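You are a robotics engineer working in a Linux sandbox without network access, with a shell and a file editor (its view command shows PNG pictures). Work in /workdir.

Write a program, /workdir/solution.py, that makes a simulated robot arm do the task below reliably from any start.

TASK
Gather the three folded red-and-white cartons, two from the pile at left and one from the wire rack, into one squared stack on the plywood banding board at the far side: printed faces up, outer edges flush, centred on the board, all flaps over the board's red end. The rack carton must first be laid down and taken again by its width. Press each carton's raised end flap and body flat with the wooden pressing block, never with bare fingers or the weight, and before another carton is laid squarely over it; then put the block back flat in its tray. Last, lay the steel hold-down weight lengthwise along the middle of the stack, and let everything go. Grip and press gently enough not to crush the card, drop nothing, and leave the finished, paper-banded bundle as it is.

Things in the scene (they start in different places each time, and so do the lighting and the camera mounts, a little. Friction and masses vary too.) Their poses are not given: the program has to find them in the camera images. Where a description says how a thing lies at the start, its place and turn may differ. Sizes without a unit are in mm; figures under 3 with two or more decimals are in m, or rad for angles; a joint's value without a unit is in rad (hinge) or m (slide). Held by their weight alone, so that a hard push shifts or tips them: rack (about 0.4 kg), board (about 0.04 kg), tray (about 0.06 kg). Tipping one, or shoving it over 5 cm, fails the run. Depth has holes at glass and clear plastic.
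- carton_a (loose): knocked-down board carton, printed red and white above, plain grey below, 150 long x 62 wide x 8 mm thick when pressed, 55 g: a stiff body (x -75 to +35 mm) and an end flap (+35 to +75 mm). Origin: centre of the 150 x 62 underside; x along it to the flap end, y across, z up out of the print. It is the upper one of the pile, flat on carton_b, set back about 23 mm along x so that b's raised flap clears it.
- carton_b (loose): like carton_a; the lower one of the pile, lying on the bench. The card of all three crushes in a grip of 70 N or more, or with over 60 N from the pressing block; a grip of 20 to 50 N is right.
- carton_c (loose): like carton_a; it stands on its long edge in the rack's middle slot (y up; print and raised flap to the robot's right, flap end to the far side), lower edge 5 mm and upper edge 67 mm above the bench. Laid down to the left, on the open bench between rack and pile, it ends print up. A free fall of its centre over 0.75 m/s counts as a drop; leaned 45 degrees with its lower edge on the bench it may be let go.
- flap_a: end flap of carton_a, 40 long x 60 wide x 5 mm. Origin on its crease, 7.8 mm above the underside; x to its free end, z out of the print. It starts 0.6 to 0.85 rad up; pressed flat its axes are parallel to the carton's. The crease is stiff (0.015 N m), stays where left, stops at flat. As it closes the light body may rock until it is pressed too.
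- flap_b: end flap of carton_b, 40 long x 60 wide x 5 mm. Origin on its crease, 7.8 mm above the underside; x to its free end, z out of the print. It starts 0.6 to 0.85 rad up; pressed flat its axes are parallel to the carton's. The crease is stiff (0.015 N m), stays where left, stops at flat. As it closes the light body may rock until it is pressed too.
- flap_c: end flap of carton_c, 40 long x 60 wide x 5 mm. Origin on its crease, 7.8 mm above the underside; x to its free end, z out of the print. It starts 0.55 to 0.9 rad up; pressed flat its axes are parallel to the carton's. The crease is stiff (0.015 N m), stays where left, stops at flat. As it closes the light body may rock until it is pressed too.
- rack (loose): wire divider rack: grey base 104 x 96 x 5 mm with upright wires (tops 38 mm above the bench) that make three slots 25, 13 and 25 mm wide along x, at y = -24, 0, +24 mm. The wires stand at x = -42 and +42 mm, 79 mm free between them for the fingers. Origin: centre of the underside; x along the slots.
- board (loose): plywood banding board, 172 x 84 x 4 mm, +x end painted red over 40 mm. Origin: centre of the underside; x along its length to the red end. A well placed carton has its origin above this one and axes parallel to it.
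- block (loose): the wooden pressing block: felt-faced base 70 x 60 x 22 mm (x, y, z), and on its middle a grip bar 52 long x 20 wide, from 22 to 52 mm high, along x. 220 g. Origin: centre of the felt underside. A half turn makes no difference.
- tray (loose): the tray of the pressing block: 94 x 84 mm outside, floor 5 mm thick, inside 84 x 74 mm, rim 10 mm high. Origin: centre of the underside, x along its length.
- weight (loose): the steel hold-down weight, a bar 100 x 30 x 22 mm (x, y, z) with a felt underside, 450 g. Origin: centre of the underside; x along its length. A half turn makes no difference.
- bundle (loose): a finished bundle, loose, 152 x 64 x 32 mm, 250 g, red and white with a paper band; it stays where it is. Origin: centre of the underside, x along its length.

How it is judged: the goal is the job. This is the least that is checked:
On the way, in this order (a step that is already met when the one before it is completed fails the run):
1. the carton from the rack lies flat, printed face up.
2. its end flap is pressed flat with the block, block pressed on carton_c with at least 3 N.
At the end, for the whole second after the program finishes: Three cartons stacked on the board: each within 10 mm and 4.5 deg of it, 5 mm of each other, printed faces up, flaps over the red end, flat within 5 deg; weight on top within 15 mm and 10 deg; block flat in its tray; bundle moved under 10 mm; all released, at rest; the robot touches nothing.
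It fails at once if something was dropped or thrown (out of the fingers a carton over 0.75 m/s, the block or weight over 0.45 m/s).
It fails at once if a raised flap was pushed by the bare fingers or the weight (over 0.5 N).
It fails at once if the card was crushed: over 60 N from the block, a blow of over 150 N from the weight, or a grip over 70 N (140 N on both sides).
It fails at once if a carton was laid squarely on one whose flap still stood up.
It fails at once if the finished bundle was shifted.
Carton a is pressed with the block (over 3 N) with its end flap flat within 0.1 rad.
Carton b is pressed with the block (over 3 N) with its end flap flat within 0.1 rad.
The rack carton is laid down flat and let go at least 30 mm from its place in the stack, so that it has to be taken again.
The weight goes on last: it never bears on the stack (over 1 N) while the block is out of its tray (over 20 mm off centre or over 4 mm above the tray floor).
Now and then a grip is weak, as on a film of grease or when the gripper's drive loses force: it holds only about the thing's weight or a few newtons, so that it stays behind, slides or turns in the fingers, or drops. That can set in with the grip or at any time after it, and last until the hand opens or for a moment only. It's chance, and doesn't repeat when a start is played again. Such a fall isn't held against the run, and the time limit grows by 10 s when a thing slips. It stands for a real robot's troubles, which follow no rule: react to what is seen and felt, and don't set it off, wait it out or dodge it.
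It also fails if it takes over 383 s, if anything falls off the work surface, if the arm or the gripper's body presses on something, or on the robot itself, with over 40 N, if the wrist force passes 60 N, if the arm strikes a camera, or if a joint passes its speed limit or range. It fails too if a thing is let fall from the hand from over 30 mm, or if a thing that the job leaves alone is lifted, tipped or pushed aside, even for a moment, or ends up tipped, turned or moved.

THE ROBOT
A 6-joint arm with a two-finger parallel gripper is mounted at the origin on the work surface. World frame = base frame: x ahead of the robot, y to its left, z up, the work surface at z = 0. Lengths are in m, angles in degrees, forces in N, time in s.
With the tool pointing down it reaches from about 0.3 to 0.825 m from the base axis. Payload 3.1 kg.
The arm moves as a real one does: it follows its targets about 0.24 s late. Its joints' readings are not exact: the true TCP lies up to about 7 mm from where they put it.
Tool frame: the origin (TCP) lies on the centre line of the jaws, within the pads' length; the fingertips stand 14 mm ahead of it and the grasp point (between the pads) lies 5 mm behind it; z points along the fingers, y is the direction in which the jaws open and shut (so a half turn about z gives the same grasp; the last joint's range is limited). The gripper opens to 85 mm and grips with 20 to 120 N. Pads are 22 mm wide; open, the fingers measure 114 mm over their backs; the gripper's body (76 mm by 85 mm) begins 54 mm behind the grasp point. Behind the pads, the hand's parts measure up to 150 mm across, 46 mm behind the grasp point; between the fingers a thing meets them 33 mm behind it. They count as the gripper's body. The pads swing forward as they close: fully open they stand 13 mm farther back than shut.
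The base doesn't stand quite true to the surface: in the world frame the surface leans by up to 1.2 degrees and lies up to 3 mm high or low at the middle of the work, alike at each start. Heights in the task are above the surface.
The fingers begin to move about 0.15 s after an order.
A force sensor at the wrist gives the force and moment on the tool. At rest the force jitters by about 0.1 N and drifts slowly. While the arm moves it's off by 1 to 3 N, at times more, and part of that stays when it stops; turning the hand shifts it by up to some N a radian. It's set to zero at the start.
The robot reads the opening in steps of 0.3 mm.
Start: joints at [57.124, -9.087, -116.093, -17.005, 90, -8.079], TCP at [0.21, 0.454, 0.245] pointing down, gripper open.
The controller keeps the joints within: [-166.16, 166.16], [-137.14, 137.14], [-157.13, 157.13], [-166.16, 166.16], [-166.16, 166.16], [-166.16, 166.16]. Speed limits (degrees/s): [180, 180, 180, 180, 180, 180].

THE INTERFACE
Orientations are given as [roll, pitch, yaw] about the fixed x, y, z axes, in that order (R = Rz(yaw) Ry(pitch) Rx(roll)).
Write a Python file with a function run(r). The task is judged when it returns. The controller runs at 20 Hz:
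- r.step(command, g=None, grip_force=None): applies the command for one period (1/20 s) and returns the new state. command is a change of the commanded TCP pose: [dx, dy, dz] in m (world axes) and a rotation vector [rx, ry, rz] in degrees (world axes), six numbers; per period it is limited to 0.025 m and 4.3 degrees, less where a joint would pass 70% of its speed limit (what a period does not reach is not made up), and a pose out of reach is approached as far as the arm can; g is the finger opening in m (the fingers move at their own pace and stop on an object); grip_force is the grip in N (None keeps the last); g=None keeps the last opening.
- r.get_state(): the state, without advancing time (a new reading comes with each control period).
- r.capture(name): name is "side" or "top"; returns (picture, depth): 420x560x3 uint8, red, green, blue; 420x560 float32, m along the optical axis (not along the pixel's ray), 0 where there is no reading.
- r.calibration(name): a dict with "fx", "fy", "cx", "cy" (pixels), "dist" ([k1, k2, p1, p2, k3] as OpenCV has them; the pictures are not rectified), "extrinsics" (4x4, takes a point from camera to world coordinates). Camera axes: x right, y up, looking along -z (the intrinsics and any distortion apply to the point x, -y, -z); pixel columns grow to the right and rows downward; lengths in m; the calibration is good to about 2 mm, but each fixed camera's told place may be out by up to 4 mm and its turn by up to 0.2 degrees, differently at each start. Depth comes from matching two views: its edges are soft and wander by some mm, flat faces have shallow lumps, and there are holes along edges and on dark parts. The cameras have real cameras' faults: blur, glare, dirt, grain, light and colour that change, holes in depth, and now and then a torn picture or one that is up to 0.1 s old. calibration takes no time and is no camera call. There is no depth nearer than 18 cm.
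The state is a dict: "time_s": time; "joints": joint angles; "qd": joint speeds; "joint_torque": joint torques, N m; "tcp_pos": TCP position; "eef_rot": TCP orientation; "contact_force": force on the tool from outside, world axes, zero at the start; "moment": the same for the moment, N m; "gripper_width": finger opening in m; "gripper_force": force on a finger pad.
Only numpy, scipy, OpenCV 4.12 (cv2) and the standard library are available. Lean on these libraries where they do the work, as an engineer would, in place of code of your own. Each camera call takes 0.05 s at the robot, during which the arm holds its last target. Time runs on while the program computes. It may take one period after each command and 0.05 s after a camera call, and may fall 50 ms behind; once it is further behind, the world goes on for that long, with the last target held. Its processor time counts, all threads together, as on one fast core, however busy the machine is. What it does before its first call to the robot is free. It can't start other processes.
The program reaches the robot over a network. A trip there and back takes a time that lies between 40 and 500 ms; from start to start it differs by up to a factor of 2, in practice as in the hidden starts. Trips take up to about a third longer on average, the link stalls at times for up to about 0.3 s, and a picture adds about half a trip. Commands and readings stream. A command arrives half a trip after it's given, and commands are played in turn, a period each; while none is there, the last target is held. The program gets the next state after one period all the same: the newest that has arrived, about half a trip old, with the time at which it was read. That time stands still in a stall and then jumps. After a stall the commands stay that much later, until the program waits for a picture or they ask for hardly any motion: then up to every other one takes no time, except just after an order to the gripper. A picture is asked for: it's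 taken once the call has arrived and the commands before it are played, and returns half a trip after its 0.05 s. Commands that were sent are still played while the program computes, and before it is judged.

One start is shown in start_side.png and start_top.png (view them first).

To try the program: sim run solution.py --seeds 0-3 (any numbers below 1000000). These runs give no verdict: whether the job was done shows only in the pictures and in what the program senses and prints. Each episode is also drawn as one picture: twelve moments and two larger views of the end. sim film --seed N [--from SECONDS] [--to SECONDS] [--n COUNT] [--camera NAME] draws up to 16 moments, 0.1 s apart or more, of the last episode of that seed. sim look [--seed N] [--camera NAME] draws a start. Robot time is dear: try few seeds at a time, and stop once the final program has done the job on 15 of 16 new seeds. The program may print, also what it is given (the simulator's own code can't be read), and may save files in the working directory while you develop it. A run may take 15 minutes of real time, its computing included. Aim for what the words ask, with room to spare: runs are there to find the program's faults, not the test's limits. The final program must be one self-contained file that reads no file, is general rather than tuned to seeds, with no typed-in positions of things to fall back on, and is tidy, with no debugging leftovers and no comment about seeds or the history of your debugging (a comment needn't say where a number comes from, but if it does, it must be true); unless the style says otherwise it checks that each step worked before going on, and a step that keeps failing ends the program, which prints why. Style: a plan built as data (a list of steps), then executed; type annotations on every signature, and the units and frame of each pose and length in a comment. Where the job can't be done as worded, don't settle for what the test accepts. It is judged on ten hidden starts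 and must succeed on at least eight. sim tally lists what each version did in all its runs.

View /workdir/start_side.png

View /workdir/start_top.png

```bash
cd /workdir; ls -la; sim --help; sim run --help; sim film --help; sim look --help; nproc; python3 -V
```

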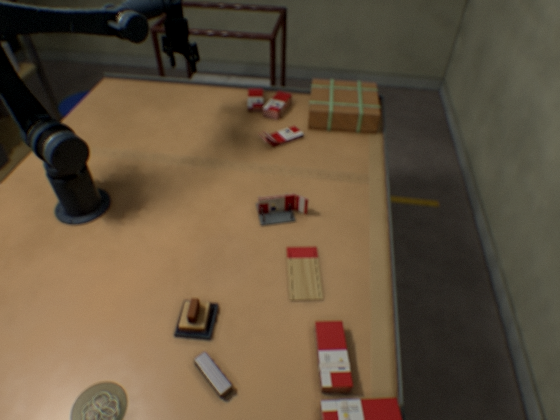

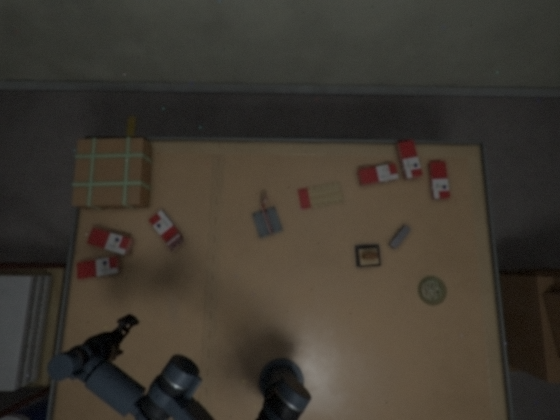

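```text
total 560
drwxr-xr-x  3 agent agent   4096 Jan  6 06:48 .
drwxr-xr-x 23 root  root    4096 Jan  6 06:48 ..
drwxr-xr-x  2 agent agent   4096 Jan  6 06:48 pics
-rw-r--r--  1 agent agent 300662 Jan  1  1970 start_side.png
-rw-r--r--  1 agent agent 254114 Jan  1  1970 start_top.png
usage: sim [-h] {run,look,film,tally} ...

positional arguments:
  {run,look,film,tally}

options:
  -h, --help            show this help message and exit
usage: sim run [-h] [--seeds SEEDS] [--film] program

positional arguments:
  program

options:
  -h, --help     show this help message and exit
  --seeds SEEDS
  --film
usage: sim film [-h] [--seed SEED] [--from START] [--to STOP] [--n N]
                [--camera CAMERA]

options:
  -h, --help       show this help message and exit
  --seed SEED
  --from START
  --to STOP
  --n N
  --camera CAMERA
usage: sim look [-h] [--seed SEED] [--camera CAMERA]

options:
  -h, --help       show this help message and exit
  --seed SEED
  --camera CAMERA
4
Python 3.13.15
```

```bash
cd /workdir; mkdir -p d; cat > cap.py <<'E'
import numpy as np, pickle, time, os
def run(r):
    out={}
    for n in ("side","top"):
        out[n]=dict(cal=r.calibration(n),fr=[r.capture(n) for _ in range(8)])
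    out['s']=r.get_state()
    print(out['s'],out['side']['cal'],out['top']['cal'])
    k=len([f for f in os.listdir('d') if f.startswith('cap')])
    pickle.dump(out,open(f'd/cap{time.time_ns()}.pkl','wb'))
E
time sim run cap.py --seeds 0-5; ls d pics; python3 -c "import matplotlib"; python3 -c "import PIL"
```

```text
seed 0: ran (11.07 s)
  peaks (forces smoothed over 0.04 s; joint_speed as a share of its limit): {'wrist_N': 0.03, 'joint_speed': 0.0}
  printed:
    {'time_s': 9.5917, 'joints': array([  57.27790915,   -9.08796298, -116.47600788,  -16.57509764,
             90.10428932,   -8.07962808]), 'qd': array([-0.04702392, -0.0841559 , -0.04417833,  0.06418835, -0.03090294,
           -0.00446854]), 'joint_torque': array([-1.59146420e-01, -2.30821142e+01,  1.83225528e+01, -4.42750520e+00,
            1.21962812e-02, -4.85531904e-02]), 'tcp_pos': array([0.20605532, 0.45145855, 0.24011042]), 'eef_rot': array([-179.78247986,    0.79021945,   65.3582974 ]), 'contact_force': array([ 0.10810191,  0.00073838, -0.00691876]), 'moment': array([ 0.00748962, -0.00586545,  0.00477473]), 'gripper_force': 0.0, 'gripper_width': 0.08544900000000001} {'fx': 405.2241666666667, 'fy': 405.0491666666667, 'cx': 279.6808333333333, 'cy': 214.36499999999998, 'dist': array([-7.390e-03, -5.318e-02, -5.800e-04,  2.000e-05,  3.621e-02]), 'extrinsics': array([[ 0.99185324, -0.08514033,  0.09475377,  0.73387236],
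           [ 0.1272261 ,  0.69932828, -0.70338715, -0.80623607],
           [-0.00637738,  0.70971197,  0.70446309,  0.85681419],
           [ 0.        ,  0.        ,  0.        ,  1.        ]])} {'fx': 304.59333333333336, 'fy': 304.59333333333336, 'cx': 287.24666666666667, 'cy': 210.52666666666667, 'dist': array([0., 0., 0., 0., 0.]), 'extrinsics': array([[-0.00578186,  0.98500142, -0.17244932,  0.42668487],
           [-0.99990833, -0.00358333,  0.01305746,  0.0058666 ],
           [ 0.01224368,  0.172509  ,  0.98493184,  1.18046603],
           [ 0.        ,  0.        ,  0.        ,  1.        ]])}
seed 1: ran (10.2 s)
  peaks (forces smoothed over 0.04 s; joint_speed as a share of its limit): {'wrist_N': 0.03, 'joint_speed': 0.0}
  printed:
    {'time_s': 8.7333, 'joints': array([  57.27656157,   -9.08700384, -116.47656406,  -16.57550984,
             90.10341411,   -8.07907653]), 'qd': array([-0.06547144, -0.0029263 , -0.10361326,  0.04055393, -0.00705465,
            0.00394515]), 'joint_torque': array([-1.30610621e-01, -2.32054540e+01,  1.82851024e+01, -4.51002460e+00,
            2.06170019e-02,  2.69457683e-02]), 'tcp_pos': array([0.20606794, 0.45145065, 0.24009838]), 'eef_rot': array([-179.78319893,    0.79143671,   65.35640083]), 'contact_force': array([-0.01237466,  0.09271594,  0.00921484]), 'moment': array([-0.00875433, -0.00881509,  0.00584445]), 'gripper_force': 0.0, 'gripper_width': 0.08544900000000001} {'fx': 405.2241666666667, 'fy': 405.0491666666667, 'cx': 279.6808333333333, 'cy': 214.36499999999998, 'dist': array([-7.390e-03, -5.318e-02, -5.800e-04,  2.000e-05,  3.621e-02]), 'extrinsics': array([[ 0.99413136, -0.04990416,  0.09598132,  0.73356514],
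           [ 0.10285156,  0.71102778, -0.69560121, -0.79155406],
           [-0.03353199,  0.70139081,  0.71198774,  0.87084693],
           [ 0.        ,  0.        ,  0.        ,  1.        ]])} {'fx': 304.59333333333336, 'fy': 304.59333333333336, 'cx': 287.24666666666667, 'cy': 210.52666666666667, 'dist': array([0., 0., 0., 0., 0.]), 'extrinsics': array([[-0.01985918,  0.98338249, -0.18045636,  0.411945  ],
           [-0.99977676, -0.01823017,  0.01068135,  0.01591777],
           [ 0.00721411,  0.1806282 ,  0.98352499,  1.20320309],
           [ 0.        ,  0.        ,  0.        ,  1.        ]])}
seed 2: ran (12.7 s)
  peaks (forces smoothed over 0.04 s; joint_speed as a share of its limit): {'wrist_N': 0.03, 'joint_speed': 0.0}
  printed:
    {'time_s': 11.1833, 'joints': array([  57.27745354,   -9.08737649, -116.47526557,  -16.57551083,
             90.10481798,   -8.07906424]), 'qd': array([-0.00185582, -0.07879697, -0.14070325, -0.01033635,  0.06669394,
            0.01941893]), 'joint_torque': array([ -0.17519305, -23.12480272,  18.2776288 ,  -4.41960613,
            -0.03081946,  -0.05136344]), 'tcp_pos': array([0.20606041, 0.45146297, 0.24011393]), 'eef_rot': array([-179.78204421,    0.78958393,   65.35727651]), 'contact_force': array([ 0.15207307, -0.13097261,  0.10821015]), 'moment': array([-0.00695421,  0.00384233, -0.00509456]), 'gripper_force': 0.0, 'gripper_width': 0.08544900000000001} {'fx': 405.2241666666667, 'fy': 405.0491666666667, 'cx': 279.6808333333333, 'cy': 214.36499999999998, 'dist': array([-7.390e-03, -5.318e-02, -5.800e-04,  2.000e-05,  3.621e-02]), 'extrinsics': array([[ 0.99319841, -0.08260471,  0.08205717,  0.72956141],
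           [ 0.11637156,  0.72735858, -0.67631883, -0.78863447],
           [-0.00381786,  0.68126791,  0.73202422,  0.89227433],
           [ 0.        ,  0.        ,  0.        ,  1.        ]])} {'fx': 304.59333333333336, 'fy': 304.59333333333336, 'cx': 287.24666666666667, 'cy': 210.52666666666667, 'dist': array([0., 0., 0., 0., 0.]), 'extrinsics': array([[ 0.01512229,  0.98442771, -0.17513821,  0.42165876],
           [-0.99914798,  0.02160454,  0.0351648 ,  0.0338596 ],
           [ 0.03840098,  0.17445722,  0.98391567,  1.20596845],
           [ 0.        ,  0.        ,  0.        ,  1.        ]])}
seed 3: ran (11.68 s)
  peaks (forces smoothed over 0.04 s; joint_speed as a share of its limit): {'wrist_N': 0.03, 'joint_speed': 0.0}
  printed:
    {'time_s': 10.1917, 'joints': array([  57.2771762 ,   -9.08675569, -116.47578507,  -16.57481856,
             90.10442537,   -8.07836031]), 'qd': array([ 0.04037516,  0.13880905, -0.00308321, -0.00582745,  0.03743469,
           -0.01900539]), 'joint_torque': array([ -0.16284645, -23.06590537,  18.20811711,  -4.3861901 ,
            -0.06738491,  -0.08503064]), 'tcp_pos': array([0.20606083, 0.45145647, 0.24010119]), 'eef_rot': array([-179.78218506,    0.79145615,   65.35629894]), 'contact_force': array([-0.07420157,  0.02447554, -0.07992553]), 'moment': array([-0.0008041 ,  0.00052266,  0.00733162]), 'gripper_force': 0.0, 'gripper_width': 0.08544900000000001} {'fx': 405.2241666666667, 'fy': 405.0491666666667, 'cx': 279.6808333333333, 'cy': 214.36499999999998, 'dist': array([-7.390e-03, -5.318e-02, -5.800e-04,  2.000e-05,  3.621e-02]), 'extrinsics': array([[ 0.99241223, -0.08227698,  0.09136998,  0.7134605 ],
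           [ 0.12273566,  0.70728411, -0.69619332, -0.78430132],
           [-0.00734385,  0.70212512,  0.71201572,  0.85660373],
           [ 0.        ,  0.        ,  0.        ,  1.        ]])} {'fx': 304.59333333333336, 'fy': 304.59333333333336, 'cx': 287.24666666666667, 'cy': 210.52666666666667, 'dist': array([0., 0., 0., 0., 0.]), 'extrinsics': array([[ 2.30324234e-02,  9.89019018e-01, -1.45982500e-01,
             4.34938397e-01],
           [-9.99732043e-01,  2.31233372e-02, -1.07431667e-03,
             1.69505643e-02],
           [ 2.31308296e-03,  1.45968127e-01,  9.89286589e-01,
             1.20730372e+00],
           [ 0.00000000e+00,  0.00000000e+00,  0.00000000e+00,
             1.00000000e+00]])}
seed 4: ran (12.4 s)
  peaks (forces smoothed over 0.04 s; joint_speed as a share of its limit): {'wrist_N': 0.03, 'joint_speed': 0.0}
  printed:
    {'time_s': 10.9, 'joints': array([  57.27791296,   -9.08720892, -116.4768217 ,  -16.5743749 ,
             90.10456128,   -8.0788755 ]), 'qd': array([-0.04596341,  0.0536722 ,  0.07368522, -0.07105304,  0.1170264 ,
            0.01867418]), 'joint_torque': array([-1.59533422e-01, -2.31800570e+01,  1.82999373e+01, -4.44370968e+00,
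           -1.39035180e-02,  4.00149835e-02]), 'tcp_pos': array([0.20605043, 0.45145292, 0.24009364]), 'eef_rot': array([-179.78189901,    0.79245197,   65.35755286]), 'contact_force': array([0.00271025, 0.03588552, 0.04143718]), 'moment': array([ 0.00153664,  0.00115972, -0.00411046]), 'gripper_force': 0.0, 'gripper_width': 0.08544900000000001} {'fx': 405.2241666666667, 'fy': 405.0491666666667, 'cx': 279.6808333333333, 'cy': 214.36499999999998, 'dist': array([-7.390e-03, -5.318e-02, -5.800e-04,  2.000e-05,  3.621e-02]), 'extrinsics': array([[ 0.98502006, -0.11296463,  0.13028612,  0.74947798],
           [ 0.17198375,  0.69848856, -0.69464762, -0.81785911],
           [-0.01253275,  0.70664894,  0.70745333,  0.88540149],
           [ 0.        ,  0.        ,  0.        ,  1.        ]])} {'fx': 304.59333333333336, 'fy': 304.59333333333336, 'cx': 287.24666666666667, 'cy': 210.52666666666667, 'dist': array([0., 0., 0., 0., 0.]), 'extrinsics': array([[ 0.01300017,  0.9832554 , -0.18176857,  0.41264669],
           [-0.99991118,  0.01224937, -0.00525264,  0.00314975],
           [-0.00293814,  0.18182071,  0.98332731,  1.20758906],
           [ 0.        ,  0.        ,  0.        ,  1.        ]])}
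seed 5: ran (15.03 s)
  peaks (forces smoothed over 0.04 s; joint_speed as a share of its limit): {'wrist_N': 0.03, 'joint_speed': 0.0}
  printed:
    {'time_s': 13.4667, 'joints': array([  57.27790919,   -9.08633797, -116.47615467,  -16.5750299 ,
             90.10435872,   -8.07861778]), 'qd': array([-0.11000533,  0.02044917,  0.31796866, -0.02778595, -0.10591767,
           -0.07749713]), 'joint_torque': array([-1.37567007e-01, -2.32247644e+01,  1.83405368e+01, -4.35161308e+00,
            1.04693910e-02, -1.38552078e-02]), 'tcp_pos': array([0.20605459, 0.45145791, 0.24009485]), 'eef_rot': array([-179.78216653,    0.79203481,   65.35729058]), 'contact_force': array([ 0.12867521, -0.21834156,  0.04444866]), 'moment': array([-0.00563019, -0.01168715,  0.01566023]), 'gripper_force': 0.0, 'gripper_width': 0.08544900000000001} {'fx': 405.2241666666667, 'fy': 405.0491666666667, 'cx': 279.6808333333333, 'cy': 214.36499999999998, 'dist': array([-7.390e-03, -5.318e-02, -5.800e-04,  2.000e-05,  3.621e-02]), 'extrinsics': array([[ 0.99482722, -0.04596323,  0.09058796,  0.717748  ],
           [ 0.09655223,  0.70497251, -0.70263179, -0.79462316],
           [-0.03156679,  0.7077437 ,  0.70576369,  0.87541839],
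           [ 0.        ,  0.        ,  0.        ,  1.        ]])} {'fx': 304.59333333333336, 'fy': 304.59333333333336, 'cx': 287.24666666666667, 'cy': 210.52666666666667, 'dist': array([0., 0., 0., 0., 0.]), 'extrinsics': array([[-0.01441081,  0.98569346, -0.16793071,  0.4207467 ],
           [-0.99953268, -0.00967291,  0.02899738,  0.0283233 ],
           [ 0.02695814,  0.16827011,  0.98537223,  1.19430893],
           [ 0.        ,  0.        ,  0.        ,  1.        ]])}
6 run
d:
cap1799218165149695813.pkl
cap1799218165638477232.pkl
cap1799218166569025975.pkl
cap1799218167103718111.pkl
cap1799218191221461457.pkl
cap1799218197510543706.pkl

pics:

real	1m1.329s
user	0m0.055s
sys	0m0.005s
Traceback (most recent call last):
  File "<string>", line 1, in <module>
    import matplotlib
ModuleNotFoundError: No module named 'matplotlib'
```

```bash
cd /workdir; cat > v.py <<'E'
import numpy as np, pickle, glob, cv2
def load():
    L=[pickle.load(open(f,'rb')) for f in glob.glob('d/cap*.pkl')]
    ts=[9.5917,8.7333,11.1833,10.1917,10.9,13.4667]
    return [[o for o in L if abs(o['s']['time_s']-t)<1e-3][0] for t in ts]
def KD(c): return np.array([[c['fx'],0,c['cx']],[0,c['fy'],c['cy']],[0,0,1]]),np.array(c['dist'],float)
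def proj(c,P):
    T=np.linalg.inv(c['extrinsics']); q=(P.reshape(-1,3)@T[:3,:3].T+T[:3,3])*[1,-1,-1]
    K,D=KD(c); k1,k2,p1,p2,k3=D
    x=q[:,0]/q[:,2];y=q[:,1]/q[:,2];r=x*x+y*y;f=1+k1*r+k2*r*r+k3*r**3
    u=(x*f+2*p1*x*y+p2*(r+2*x*x))*K[0,0]+K[0,2]; v=(y*f+p1*(r+2*y*y)+2*p2*x*y)*K[1,1]+K[1,2]
    return np.stack([u,v],-1).reshape(P.shape[:-1]+(2,))
def cloud(c,d):
    K,D=KD(c); u,v=np.meshgrid(np.arange(560.),np.arange(420.))
    n=cv2.undistortPoints(np.stack([u,v],-1).reshape(-1,1,2),K,D).reshape(420,560,2)
    q=np.dstack([n[...,0]*d,-n[...,1]*d,-d]); E=c['extrinsics']
    return q@E[:3,:3].T+E[:3,3]
def ortho(c,im,z=0,x=(0.2,0.9),y=(-0.65,0.8),res=0.001):
    X,Y=np.meshgrid(np.arange(x[1],x[0],-res),np.arange(y[1],y[0],-res),indexing='ij')
    uv=proj(c,np.dstack([X,Y,X*0+z])).astype('f4')
    return cv2.remap(im,uv[...,0],uv[...,1],cv2.INTER_CUBIC)
def avg(o):
    im=np.mean([f[0] for f in o['fr']],0).astype('f4')
    d=np.array([f[1] for f in o['fr']]); n=(d>0).sum(0); d=d.sum(0)/np.maximum(n,1)
    return im,d
if __name__=='__main__':
  L=load()
  for i,o in enumerate(L):
    rows=[]
    for n in('top','side'):
        im,d=avg(o[n]); c=o[n]['cal']
        a=ortho(c,im); a=np.clip(a*200/np.percentile(a,99),0,255).astype('u1')[...,::-1]
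        rows.append(a)
    cv2.imwrite(f'pics/o{i}.png',np.vstack(rows))
    rows=[]
    for n in('top','side'):
        im,d=avg(o[n]); c=o[n]['cal']
        P=cloud(c,d); z=np.where(d>0,P[...,2],-1).astype('f4')
        a=ortho(c,z); rows.append(cv2.applyColorMap(np.clip((a+0.02)/0.07*255,0,255).astype('u1'),cv2.COLORMAP_TURBO))
    cv2.imwrite(f'pics/z{i}.png',np.vstack(rows))
E
python3 v.py; sim look --seed 0; sim look --seed 0 --camera foo
```

View /workdir/pics/o0.png

View /workdir/pics/z0.png

```text
picture: /workdir/pics/look_1.png
refused: cameras: side, top
```

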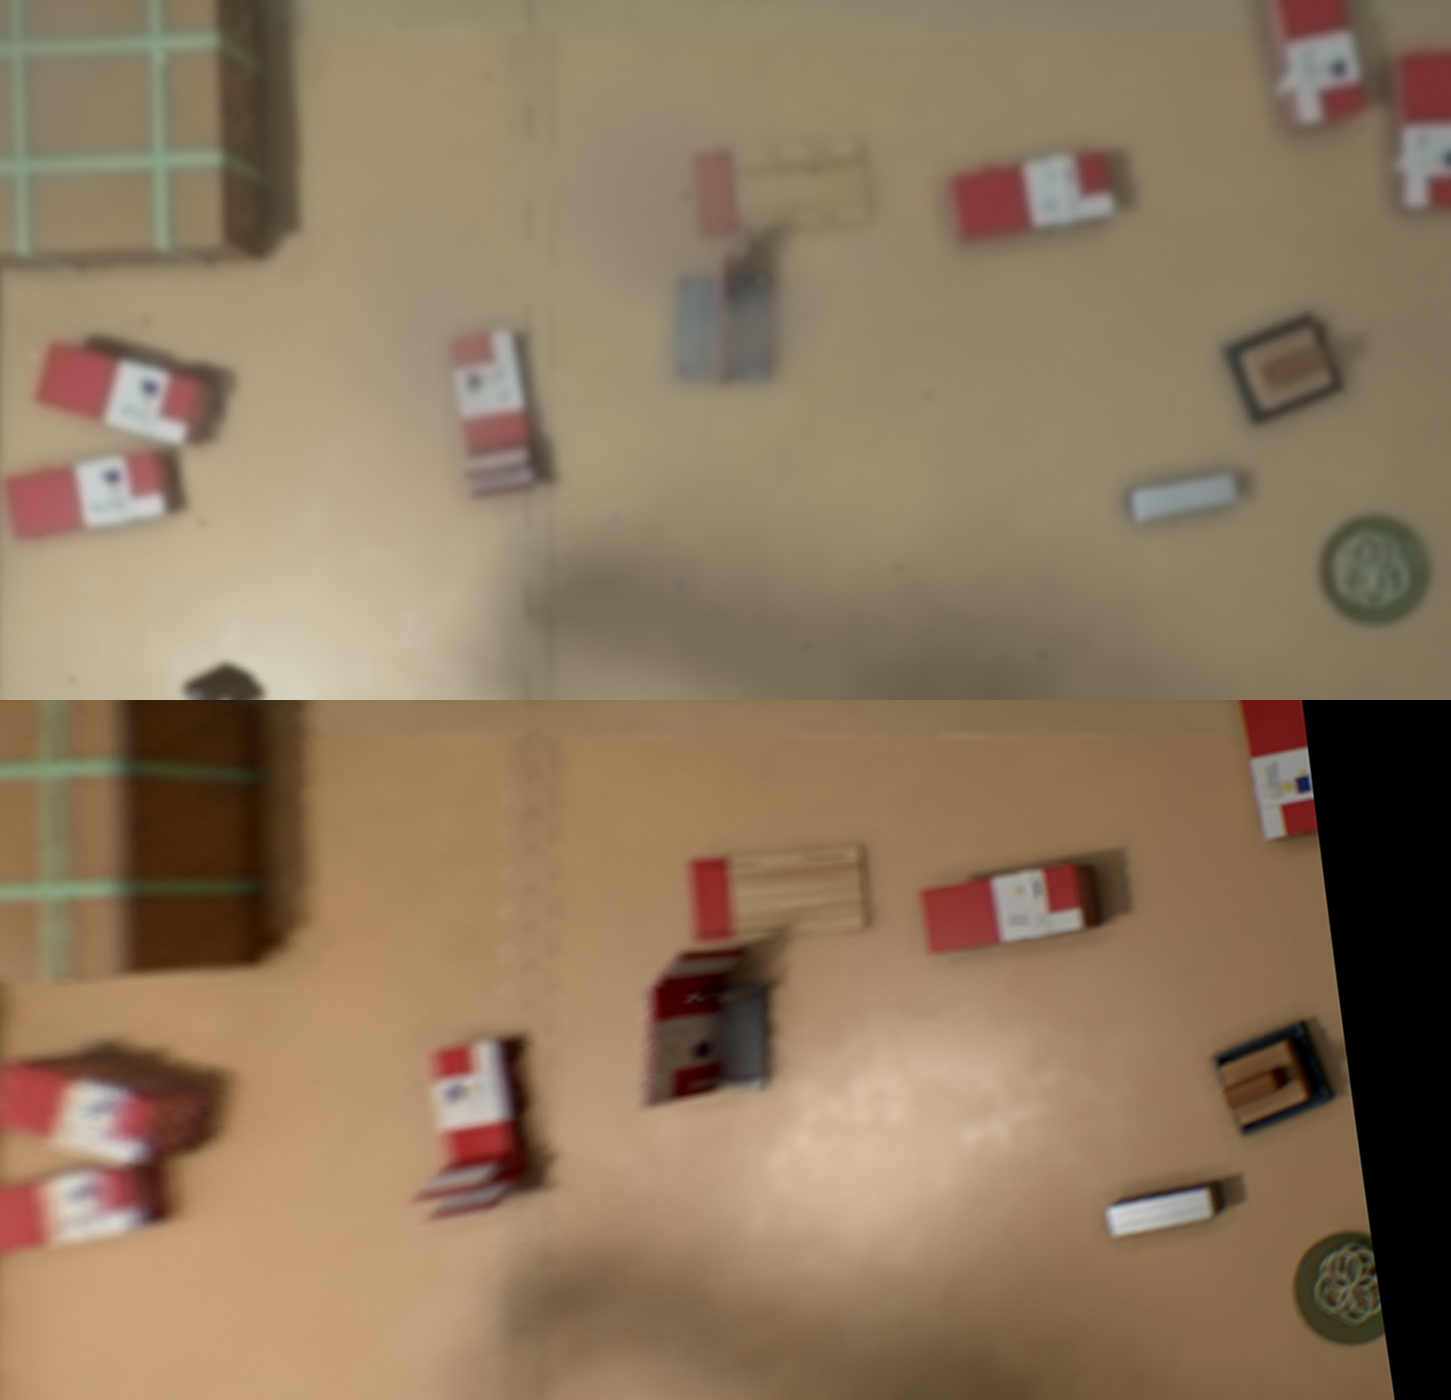

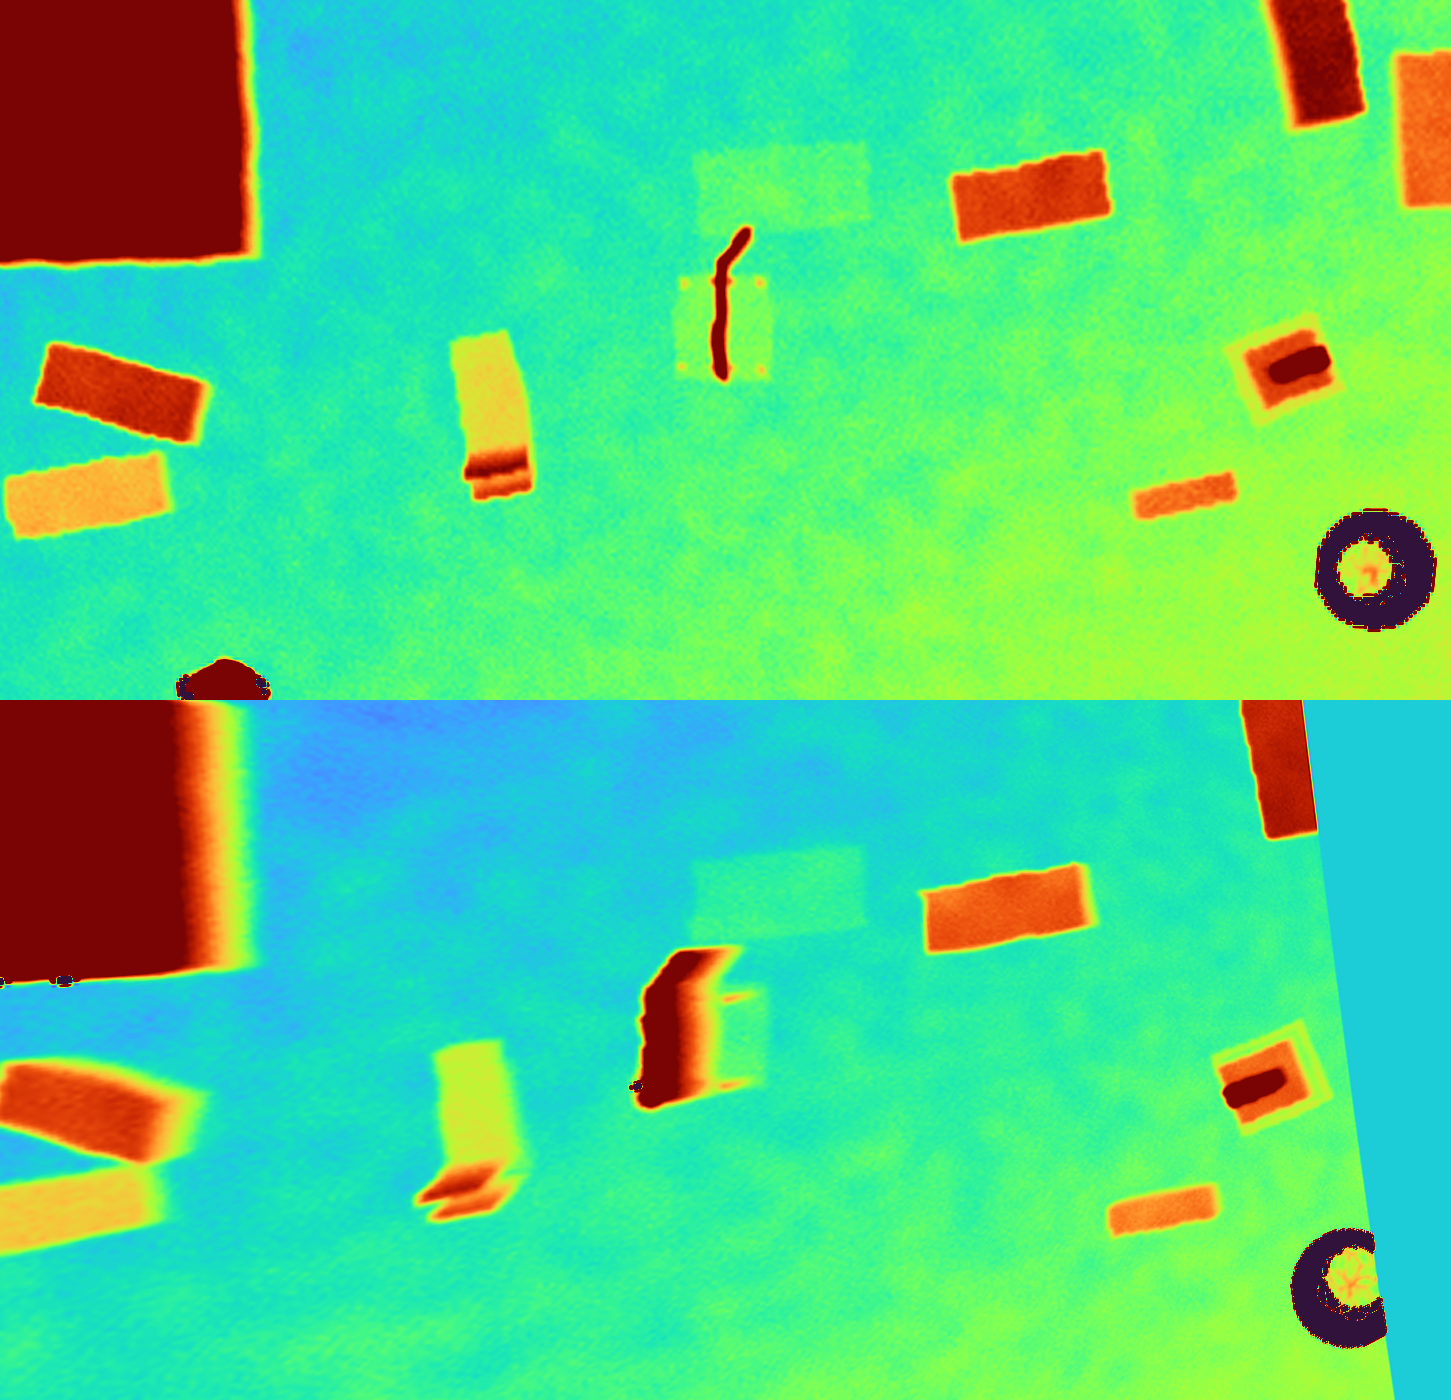

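```bash
cd /workdir; cat > t.py <<'E'
from v import *
L=load()
for n in ('top','side'):
  R=[]
  for o in L:
    im,d=avg(o[n]); c=o[n]['cal']
    a=ortho(c,im,res=0.0015); R.append(np.clip(a*200/np.percentile(a,99),0,255).astype('u1')[...,::-1])
  cv2.imwrite(f'pics/all{n}.png',np.vstack([np.hstack(R[i:i+2]) for i in (0,2,4)]))
R=[]
for o in L:
    im=o['side']['fr'][0][0][90:420,160:400]
    R.append(cv2.resize(im,None,fx=2.6,fy=2.6,interpolation=cv2.INTER_CUBIC)[...,::-1])
cv2.imwrite('pics/raw.png',np.vstack([np.hstack(R[i:i+3]) for i in (0,3)]))
for o in L:
  for n in('top','side'):
    im,d=avg(o[n]); c=o[n]['cal']; P=cloud(c,d)
    m=(d>0)&(P[...,0]>.3)&(P[...,0]<.8)&(abs(P[...,1])<.5)&(abs(P[...,2])<.03)
    Q=P[m]; A=np.c_[Q[:,0]-.55,Q[:,1],np.ones(len(Q))]; k=np.ones(len(Q),bool)
    for _ in range(6):
        w=np.linalg.lstsq(A[k],Q[k,2],rcond=None)[0]; e=Q[:,2]-A@w; k=abs(e)<2.5*e[k].std()
    D=np.array([f[1] for f in o[n]['fr']])
    print(n,w.round(4),e[k].std().round(4),np.median(D.std(0)[m]).round(4), im[m].mean(0).round(), np.array([f[0][m].mean() for f in o[n]['fr']]).round())
E
python3 t.py
```

View /workdir/pics/alltop.png

View /workdir/pics/raw.png

View /workdir/pics/look_1.png

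```text
top [-0.0127 -0.009   0.0077] 0.0011 0.0021 [160. 145. 118.] [141. 141. 141. 141. 141. 141. 141. 141.]
side [-0.0162 -0.0079  0.0044] 0.001 0.0019 [155. 125.  96.] [125. 125. 125. 125. 125. 125. 125. 125.]
top [-0.0139 -0.0068 -0.0002] 0.0012 0.0022 [113. 103.  83.] [100. 100. 100. 100. 100. 100. 100. 100.]
side [-0.0151 -0.0105  0.0021] 0.001 0.0019 [180. 148. 111.] [145. 146. 145. 145. 148. 145. 146. 148.]
top [-0.0102 -0.0105  0.0036] 0.0011 0.0022 [112.  98.  73.] [94. 94. 94. 94. 94. 94. 94. 95.]
side [-0.009  -0.009   0.0015] 0.001 0.002 [141. 114.  88.] [114. 114. 114. 114. 114. 114. 114. 114.]
top [-0.0124 -0.0124  0.0055] 0.0011 0.0022 [159. 141. 114.] [138. 138. 138. 138. 138. 138. 138. 138.]
side [-0.0127 -0.014  -0.0025] 0.001 0.0019 [140. 101.  61.] [101. 101. 101. 101. 101. 101. 101. 101.]
top [-0.0142 -0.011   0.0034] 0.0012 0.0022 [144. 123.  92.] [120. 121. 119. 120. 119. 121. 120. 119.]
side [-0.0142 -0.0082  0.0023] 0.001 0.002 [155. 104.  60.] [107. 105. 107. 106. 107. 106. 105. 106.]
top [-0.0124 -0.0097  0.0022] 0.0011 0.0022 [153. 141. 124.] [139. 139. 139. 139. 139. 139. 139. 139.]
side [-0.0125 -0.0082  0.0069] 0.001 0.0019 [222. 186. 145.] [184. 184. 184. 184. 184. 184. 184. 184.]
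```

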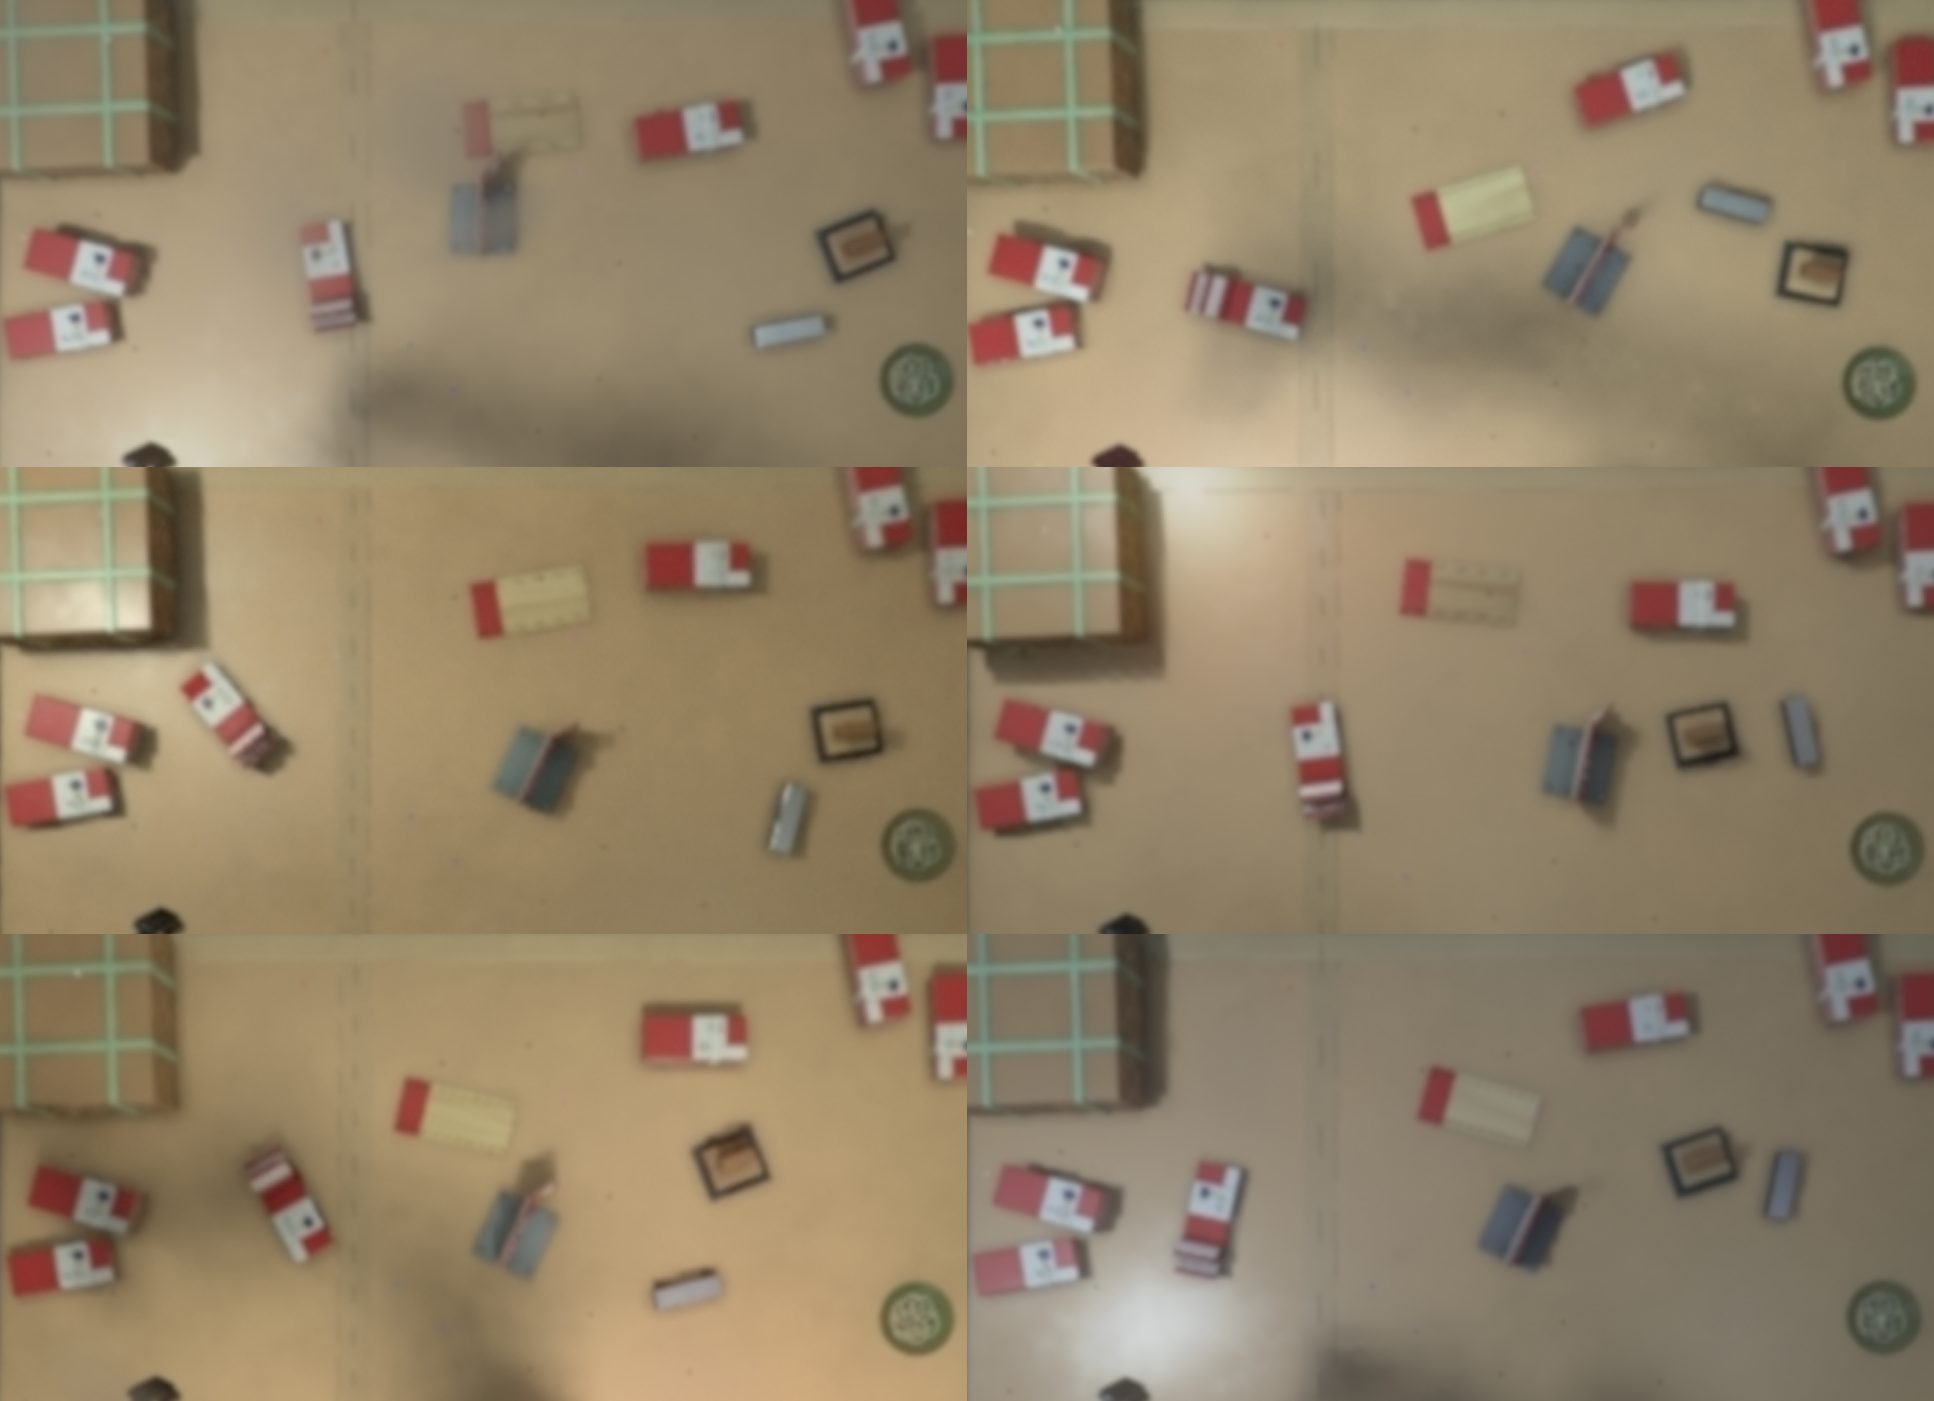

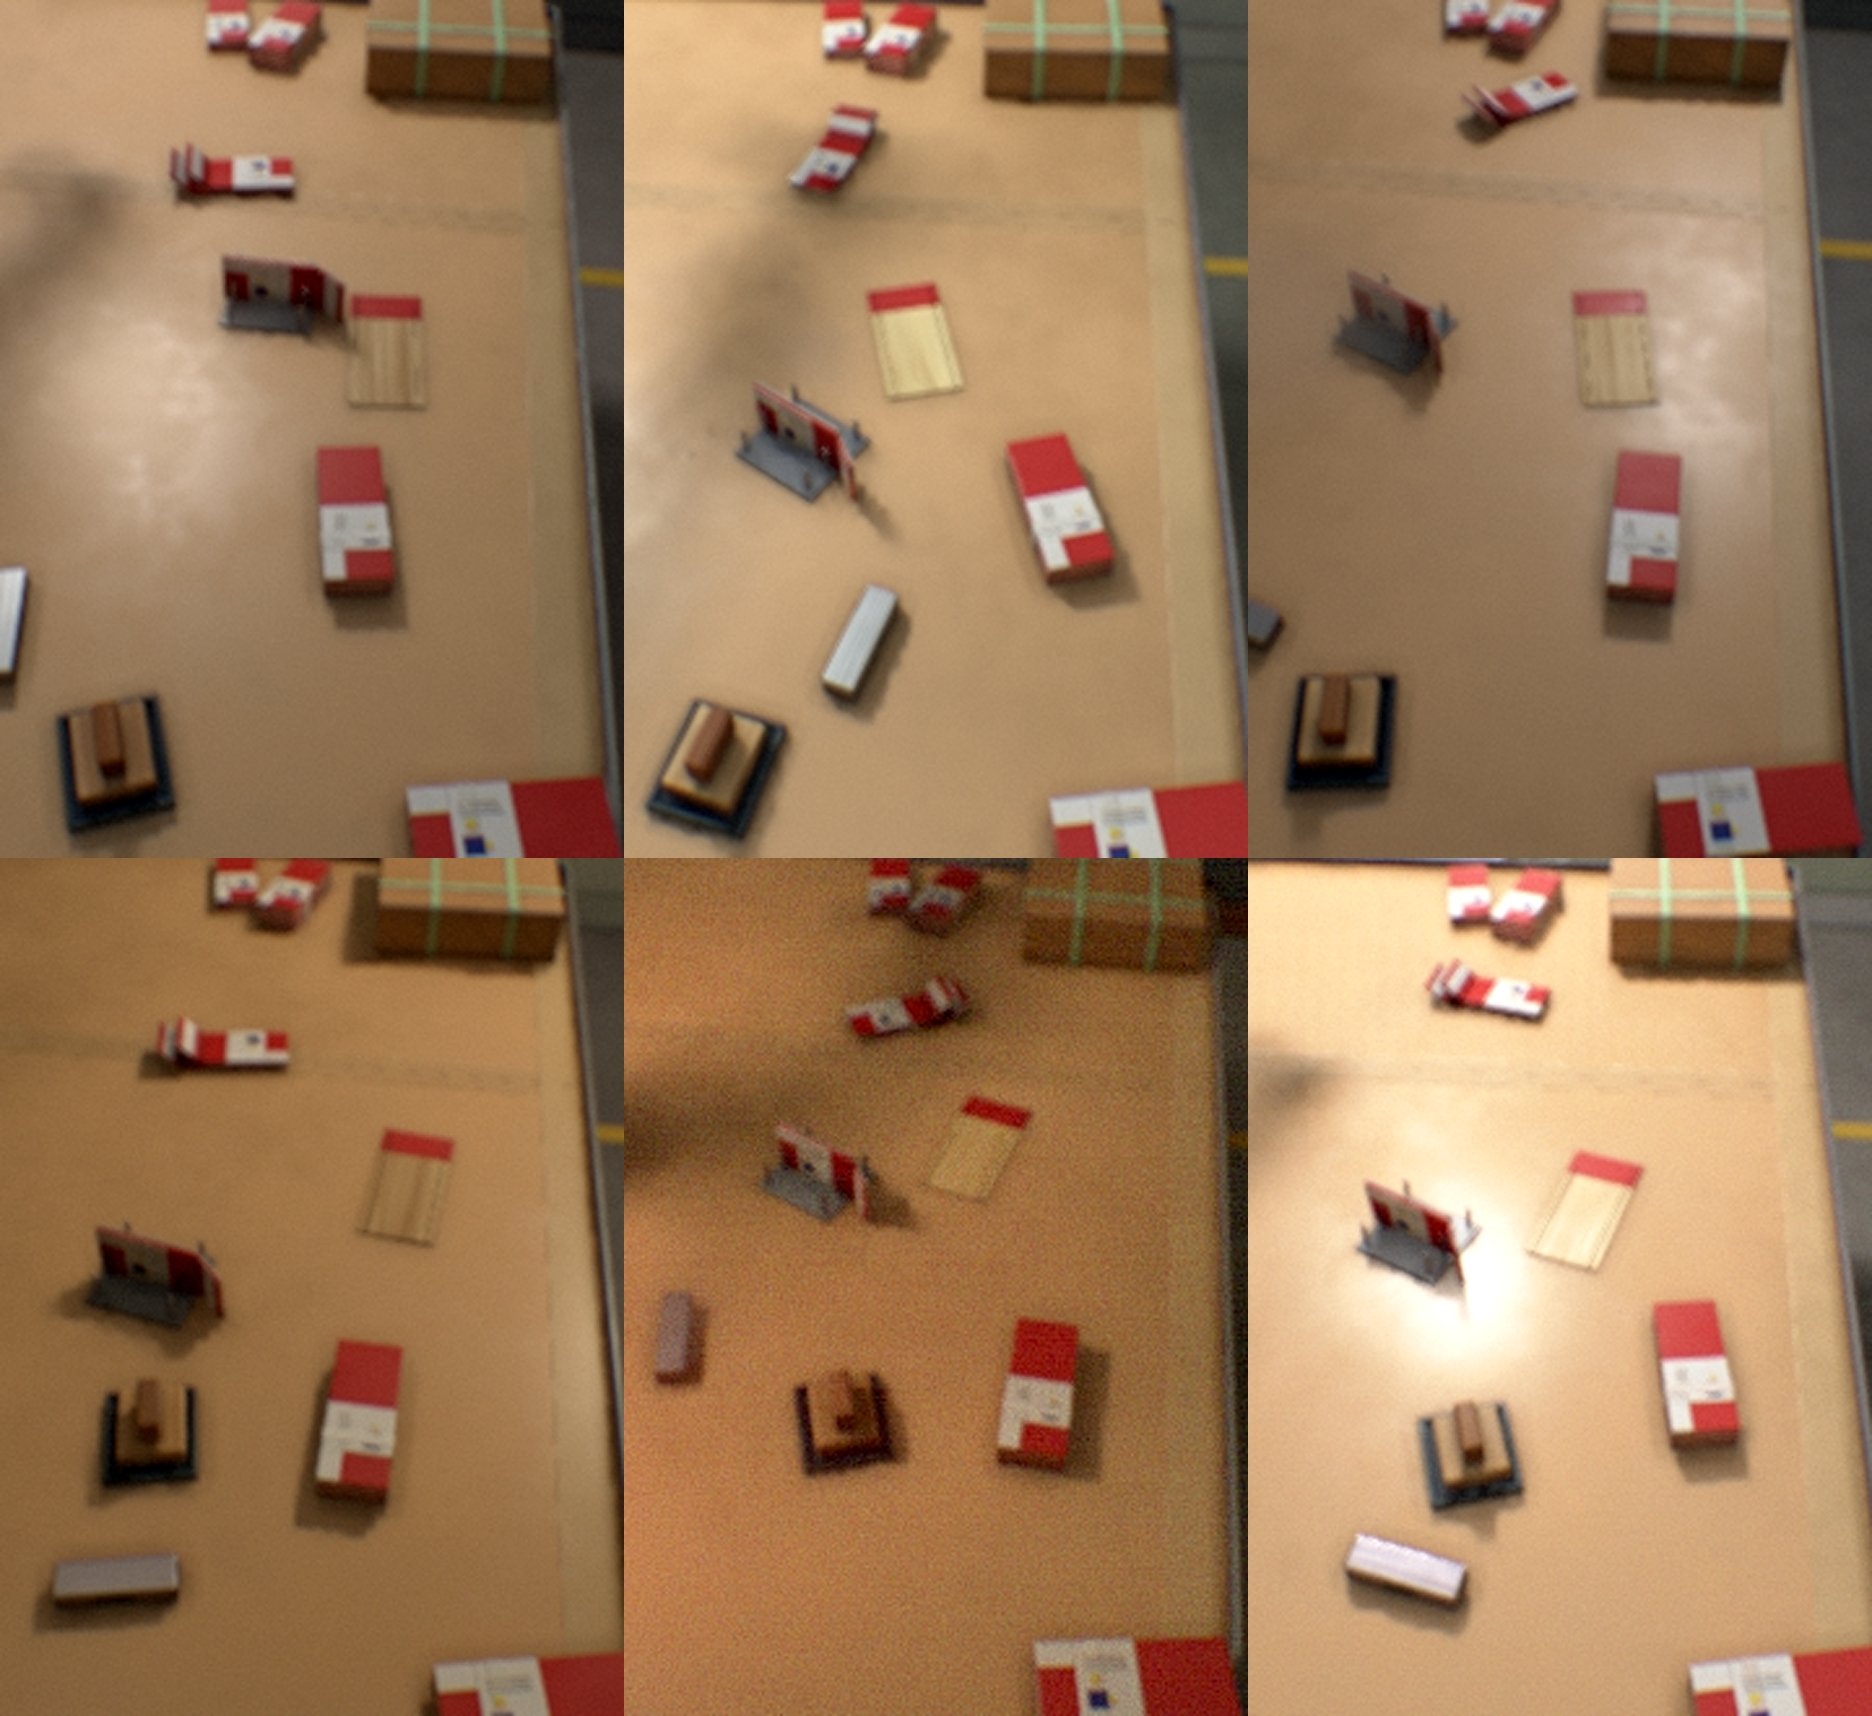

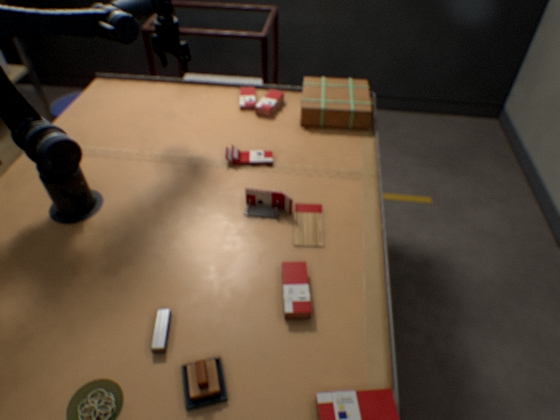

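```bash
cd /workdir; cat > e1.py <<'E'
import numpy as np, pickle, time
from scipy.spatial.transform import Rotation as Ro
def run(r):
    log=[];pics=[]
    s=r.get_state(); S=dict(p=np.array(s['tcp_pos']),R=Ro.from_euler('xyz',s['eef_rot'],degrees=True),s=s,tag='')
    def step(p,R,g=None,f=None):
        s=r.step(list(p-S['p'])+list((R*S['R'].inv()).as_rotvec(degrees=True)),g,f)
        S.update(p=p.copy(),R=R,s=s); log.append((S['tag'],p.copy(),R.as_quat(),s)); return s
    def down(y): return Ro.from_euler('xyz',[180,0,y],degrees=True)
    def mv(p,R,v=.25,g=None):
        p=np.array(p,float);p0=S['p'];R0=S['R'];w=(R*R0.inv()).as_rotvec()
        n=int(max(np.linalg.norm(p-p0)/v,np.degrees(np.linalg.norm(w))/45,.3)*1.5*20)
        for i in range(1,n+1):
            t=i/n;t=t*t*(3-2*t); step(p0+(p-p0)*t,Ro.from_rotvec(w*t)*R0,g)
    def wait(t,g=None):
        for i in range(int(t*20)): step(S['p'],S['R'],g)
    def pic(tag): pics.append((tag,S['s'],{n:[r.capture(n) for _ in range(2)] for n in('side','top')}))
    def touch(tag):
        wait(1.0); f0=np.mean([l[3]['contact_force'] for l in log[-5:]],0); S['tag']=tag
        for i in range(400):
            s=step(S['p']-[0,0,.003/20],S['R'])
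            if s['contact_force'][2]-f0[2]>3: break
        wait(1.2); s=S['s']; print(tag,'cmd',S['p'].round(4),'read',s['tcp_pos'].round(4),'F',(s['contact_force']-f0).round(1),'w',s['gripper_width'],s['time_s'])
        S['tag']=''
    pic('start')
    mv([.36,.2,.15],down(20),g=0.0)
    for k,(x,y,yaw,g,z) in enumerate([(.36,.2,0,0,.032),(.36,.2,0,.062,.024),(.36,.2,0,.085,.018),(.36,-.15,0,0,.034),(.73,.22,0,0,.026)]):
        mv([S['p'][0],S['p'][1],.12 if k>2 else .045],S['R'],g=g); mv([x,y,S['p'][2]],down(yaw)); mv([x,y,z],down(yaw)); touch(f't{k}')
        mv(S['p']+[0,0,.01],S['R']); 
        if k!=1: wait(.5); pic(f't{k}')
    mv([.6,.2,.15],down(0),g=.085); mv([.5,.2,.15],down(90)); wait(1); pic('y90')
    mv([.42,.1,.15],Ro.from_euler('x',-50,degrees=True)*down(0),g=.008); wait(1); pic('tilt')
    print(S['s'])
    pickle.dump(dict(log=log,pics=pics,cal={n:r.calibration(n) for n in('side','top')}),open(f'd/e1_{r.calibration("top")["extrinsics"][0,3]:.4f}.pkl','wb'))
E
time sim run e1.py --seeds 0-2; ls d pics
```

```text
seed 0: stopped at 57.45 s: the force at the wrist passed 60 N (57.45 s)
  peaks (forces smoothed over 0.04 s; joint_speed as a share of its limit): {'wrist_N': 60.05, 'joint_speed': 0.34}
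  printed:
    t0 cmd [0.36  0.2   0.008] read [0.3638 0.2027 0.015 ] F [-27.8 -14.6  41.4] w 0.0 15.9583
    t1 cmd [0.36   0.2    0.0024] read [0.3639 0.2026 0.0096] F [-33.4 -15.   47. ] w 0.061971000000000005 30.0667
    t2 cmd [ 0.36    0.2    -0.0048] read [0.3639 0.2027 0.0022] F [-29.5 -11.8  41.6] w 0.085176 41.6667
seed 1: ran (93.56 s, 0.06 s of it while the program computed)
  peaks (forces smoothed over 0.04 s; joint_speed as a share of its limit): {'wrist_N': 56.54, 'joint_speed': 0.37}
  printed:
    t0 cmd [0.36  0.2   0.008] read [0.3638 0.2027 0.015 ] F [-28.  -14.7  41.9] w 0.0 15.8083
    t1 cmd [0.36   0.2    0.0027] read [0.364  0.2024 0.0097] F [-31.2 -13.7  43.7] w 0.061971000000000005 29.6333
    t2 cmd [ 0.36    0.2    -0.0047] read [0.3641 0.2025 0.0023] F [-28.5 -11.3  40.3] w 0.085176 41.1417
    t3 cmd [ 0.36   -0.15    0.0118] read [ 0.3638 -0.1477  0.0188] F [-30.9  14.2  45.2] w -0.0 57.0917
    t4 cmd [0.73   0.22   0.0014] read [0.734  0.2224 0.0086] F [-12.3  -3.1  13.1] w 0.0 74.9333
    {'time_s': 89.8, 'joints': array([  24.73758682,    0.7719231 , -120.92680289,   -6.02025386,
             45.26909765,   35.14828294]), 'qd': array([-0.46451165,  0.16253635,  0.18914801,  0.31368264, -0.14573001,
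            0.18765834]), 'joint_torque': array([-3.8710886 , -8.49735575, 25.03247852, -1.13494775, -1.52582757,
            0.91861924]), 'tcp_pos': array([0.42331878, 0.103113  , 0.15512228]), 'eef_rot': array([129.81392783,  -0.6208927 ,   0.59499622]), 'contact_force': array([-2.61705194,  2.11837136,  1.03782873]), 'moment': array([ 0.51769982, -0.02439413,  0.01643745]), 'gripper_force': 0.0, 'gripper_width': 0.007917}
seed 2: stopped at 15.79 s: the force at the wrist passed 60 N (15.79 s)
  peaks (forces smoothed over 0.04 s; joint_speed as a share of its limit): {'wrist_N': 60.15, 'joint_speed': 0.32}
seed 0 drawn, picture: /workdir/pics/film_9_0.png
seed 1 drawn, picture: /workdir/pics/film_9_1.png
seed 2 drawn, picture: /workdir/pics/film_9_2.png
3 run
d:
cap1799218165149695813.pkl
cap1799218165638477232.pkl
cap1799218166569025975.pkl
cap1799218167103718111.pkl
cap1799218191221461457.pkl
cap1799218197510543706.pkl
e1_0.4119.pkl

pics:
allside.png
alltop.png
film_9_0.png
film_9_1.png
film_9_2.png
look_1.png
o0.png
o1.png
o2.png
o3.png
o4.png
o5.png
raw.png
z0.png
z1.png
z2.png
z3.png
z4.png
z5.png

real	2m2.659s
user	0m0.058s
sys	0m0.008s
```

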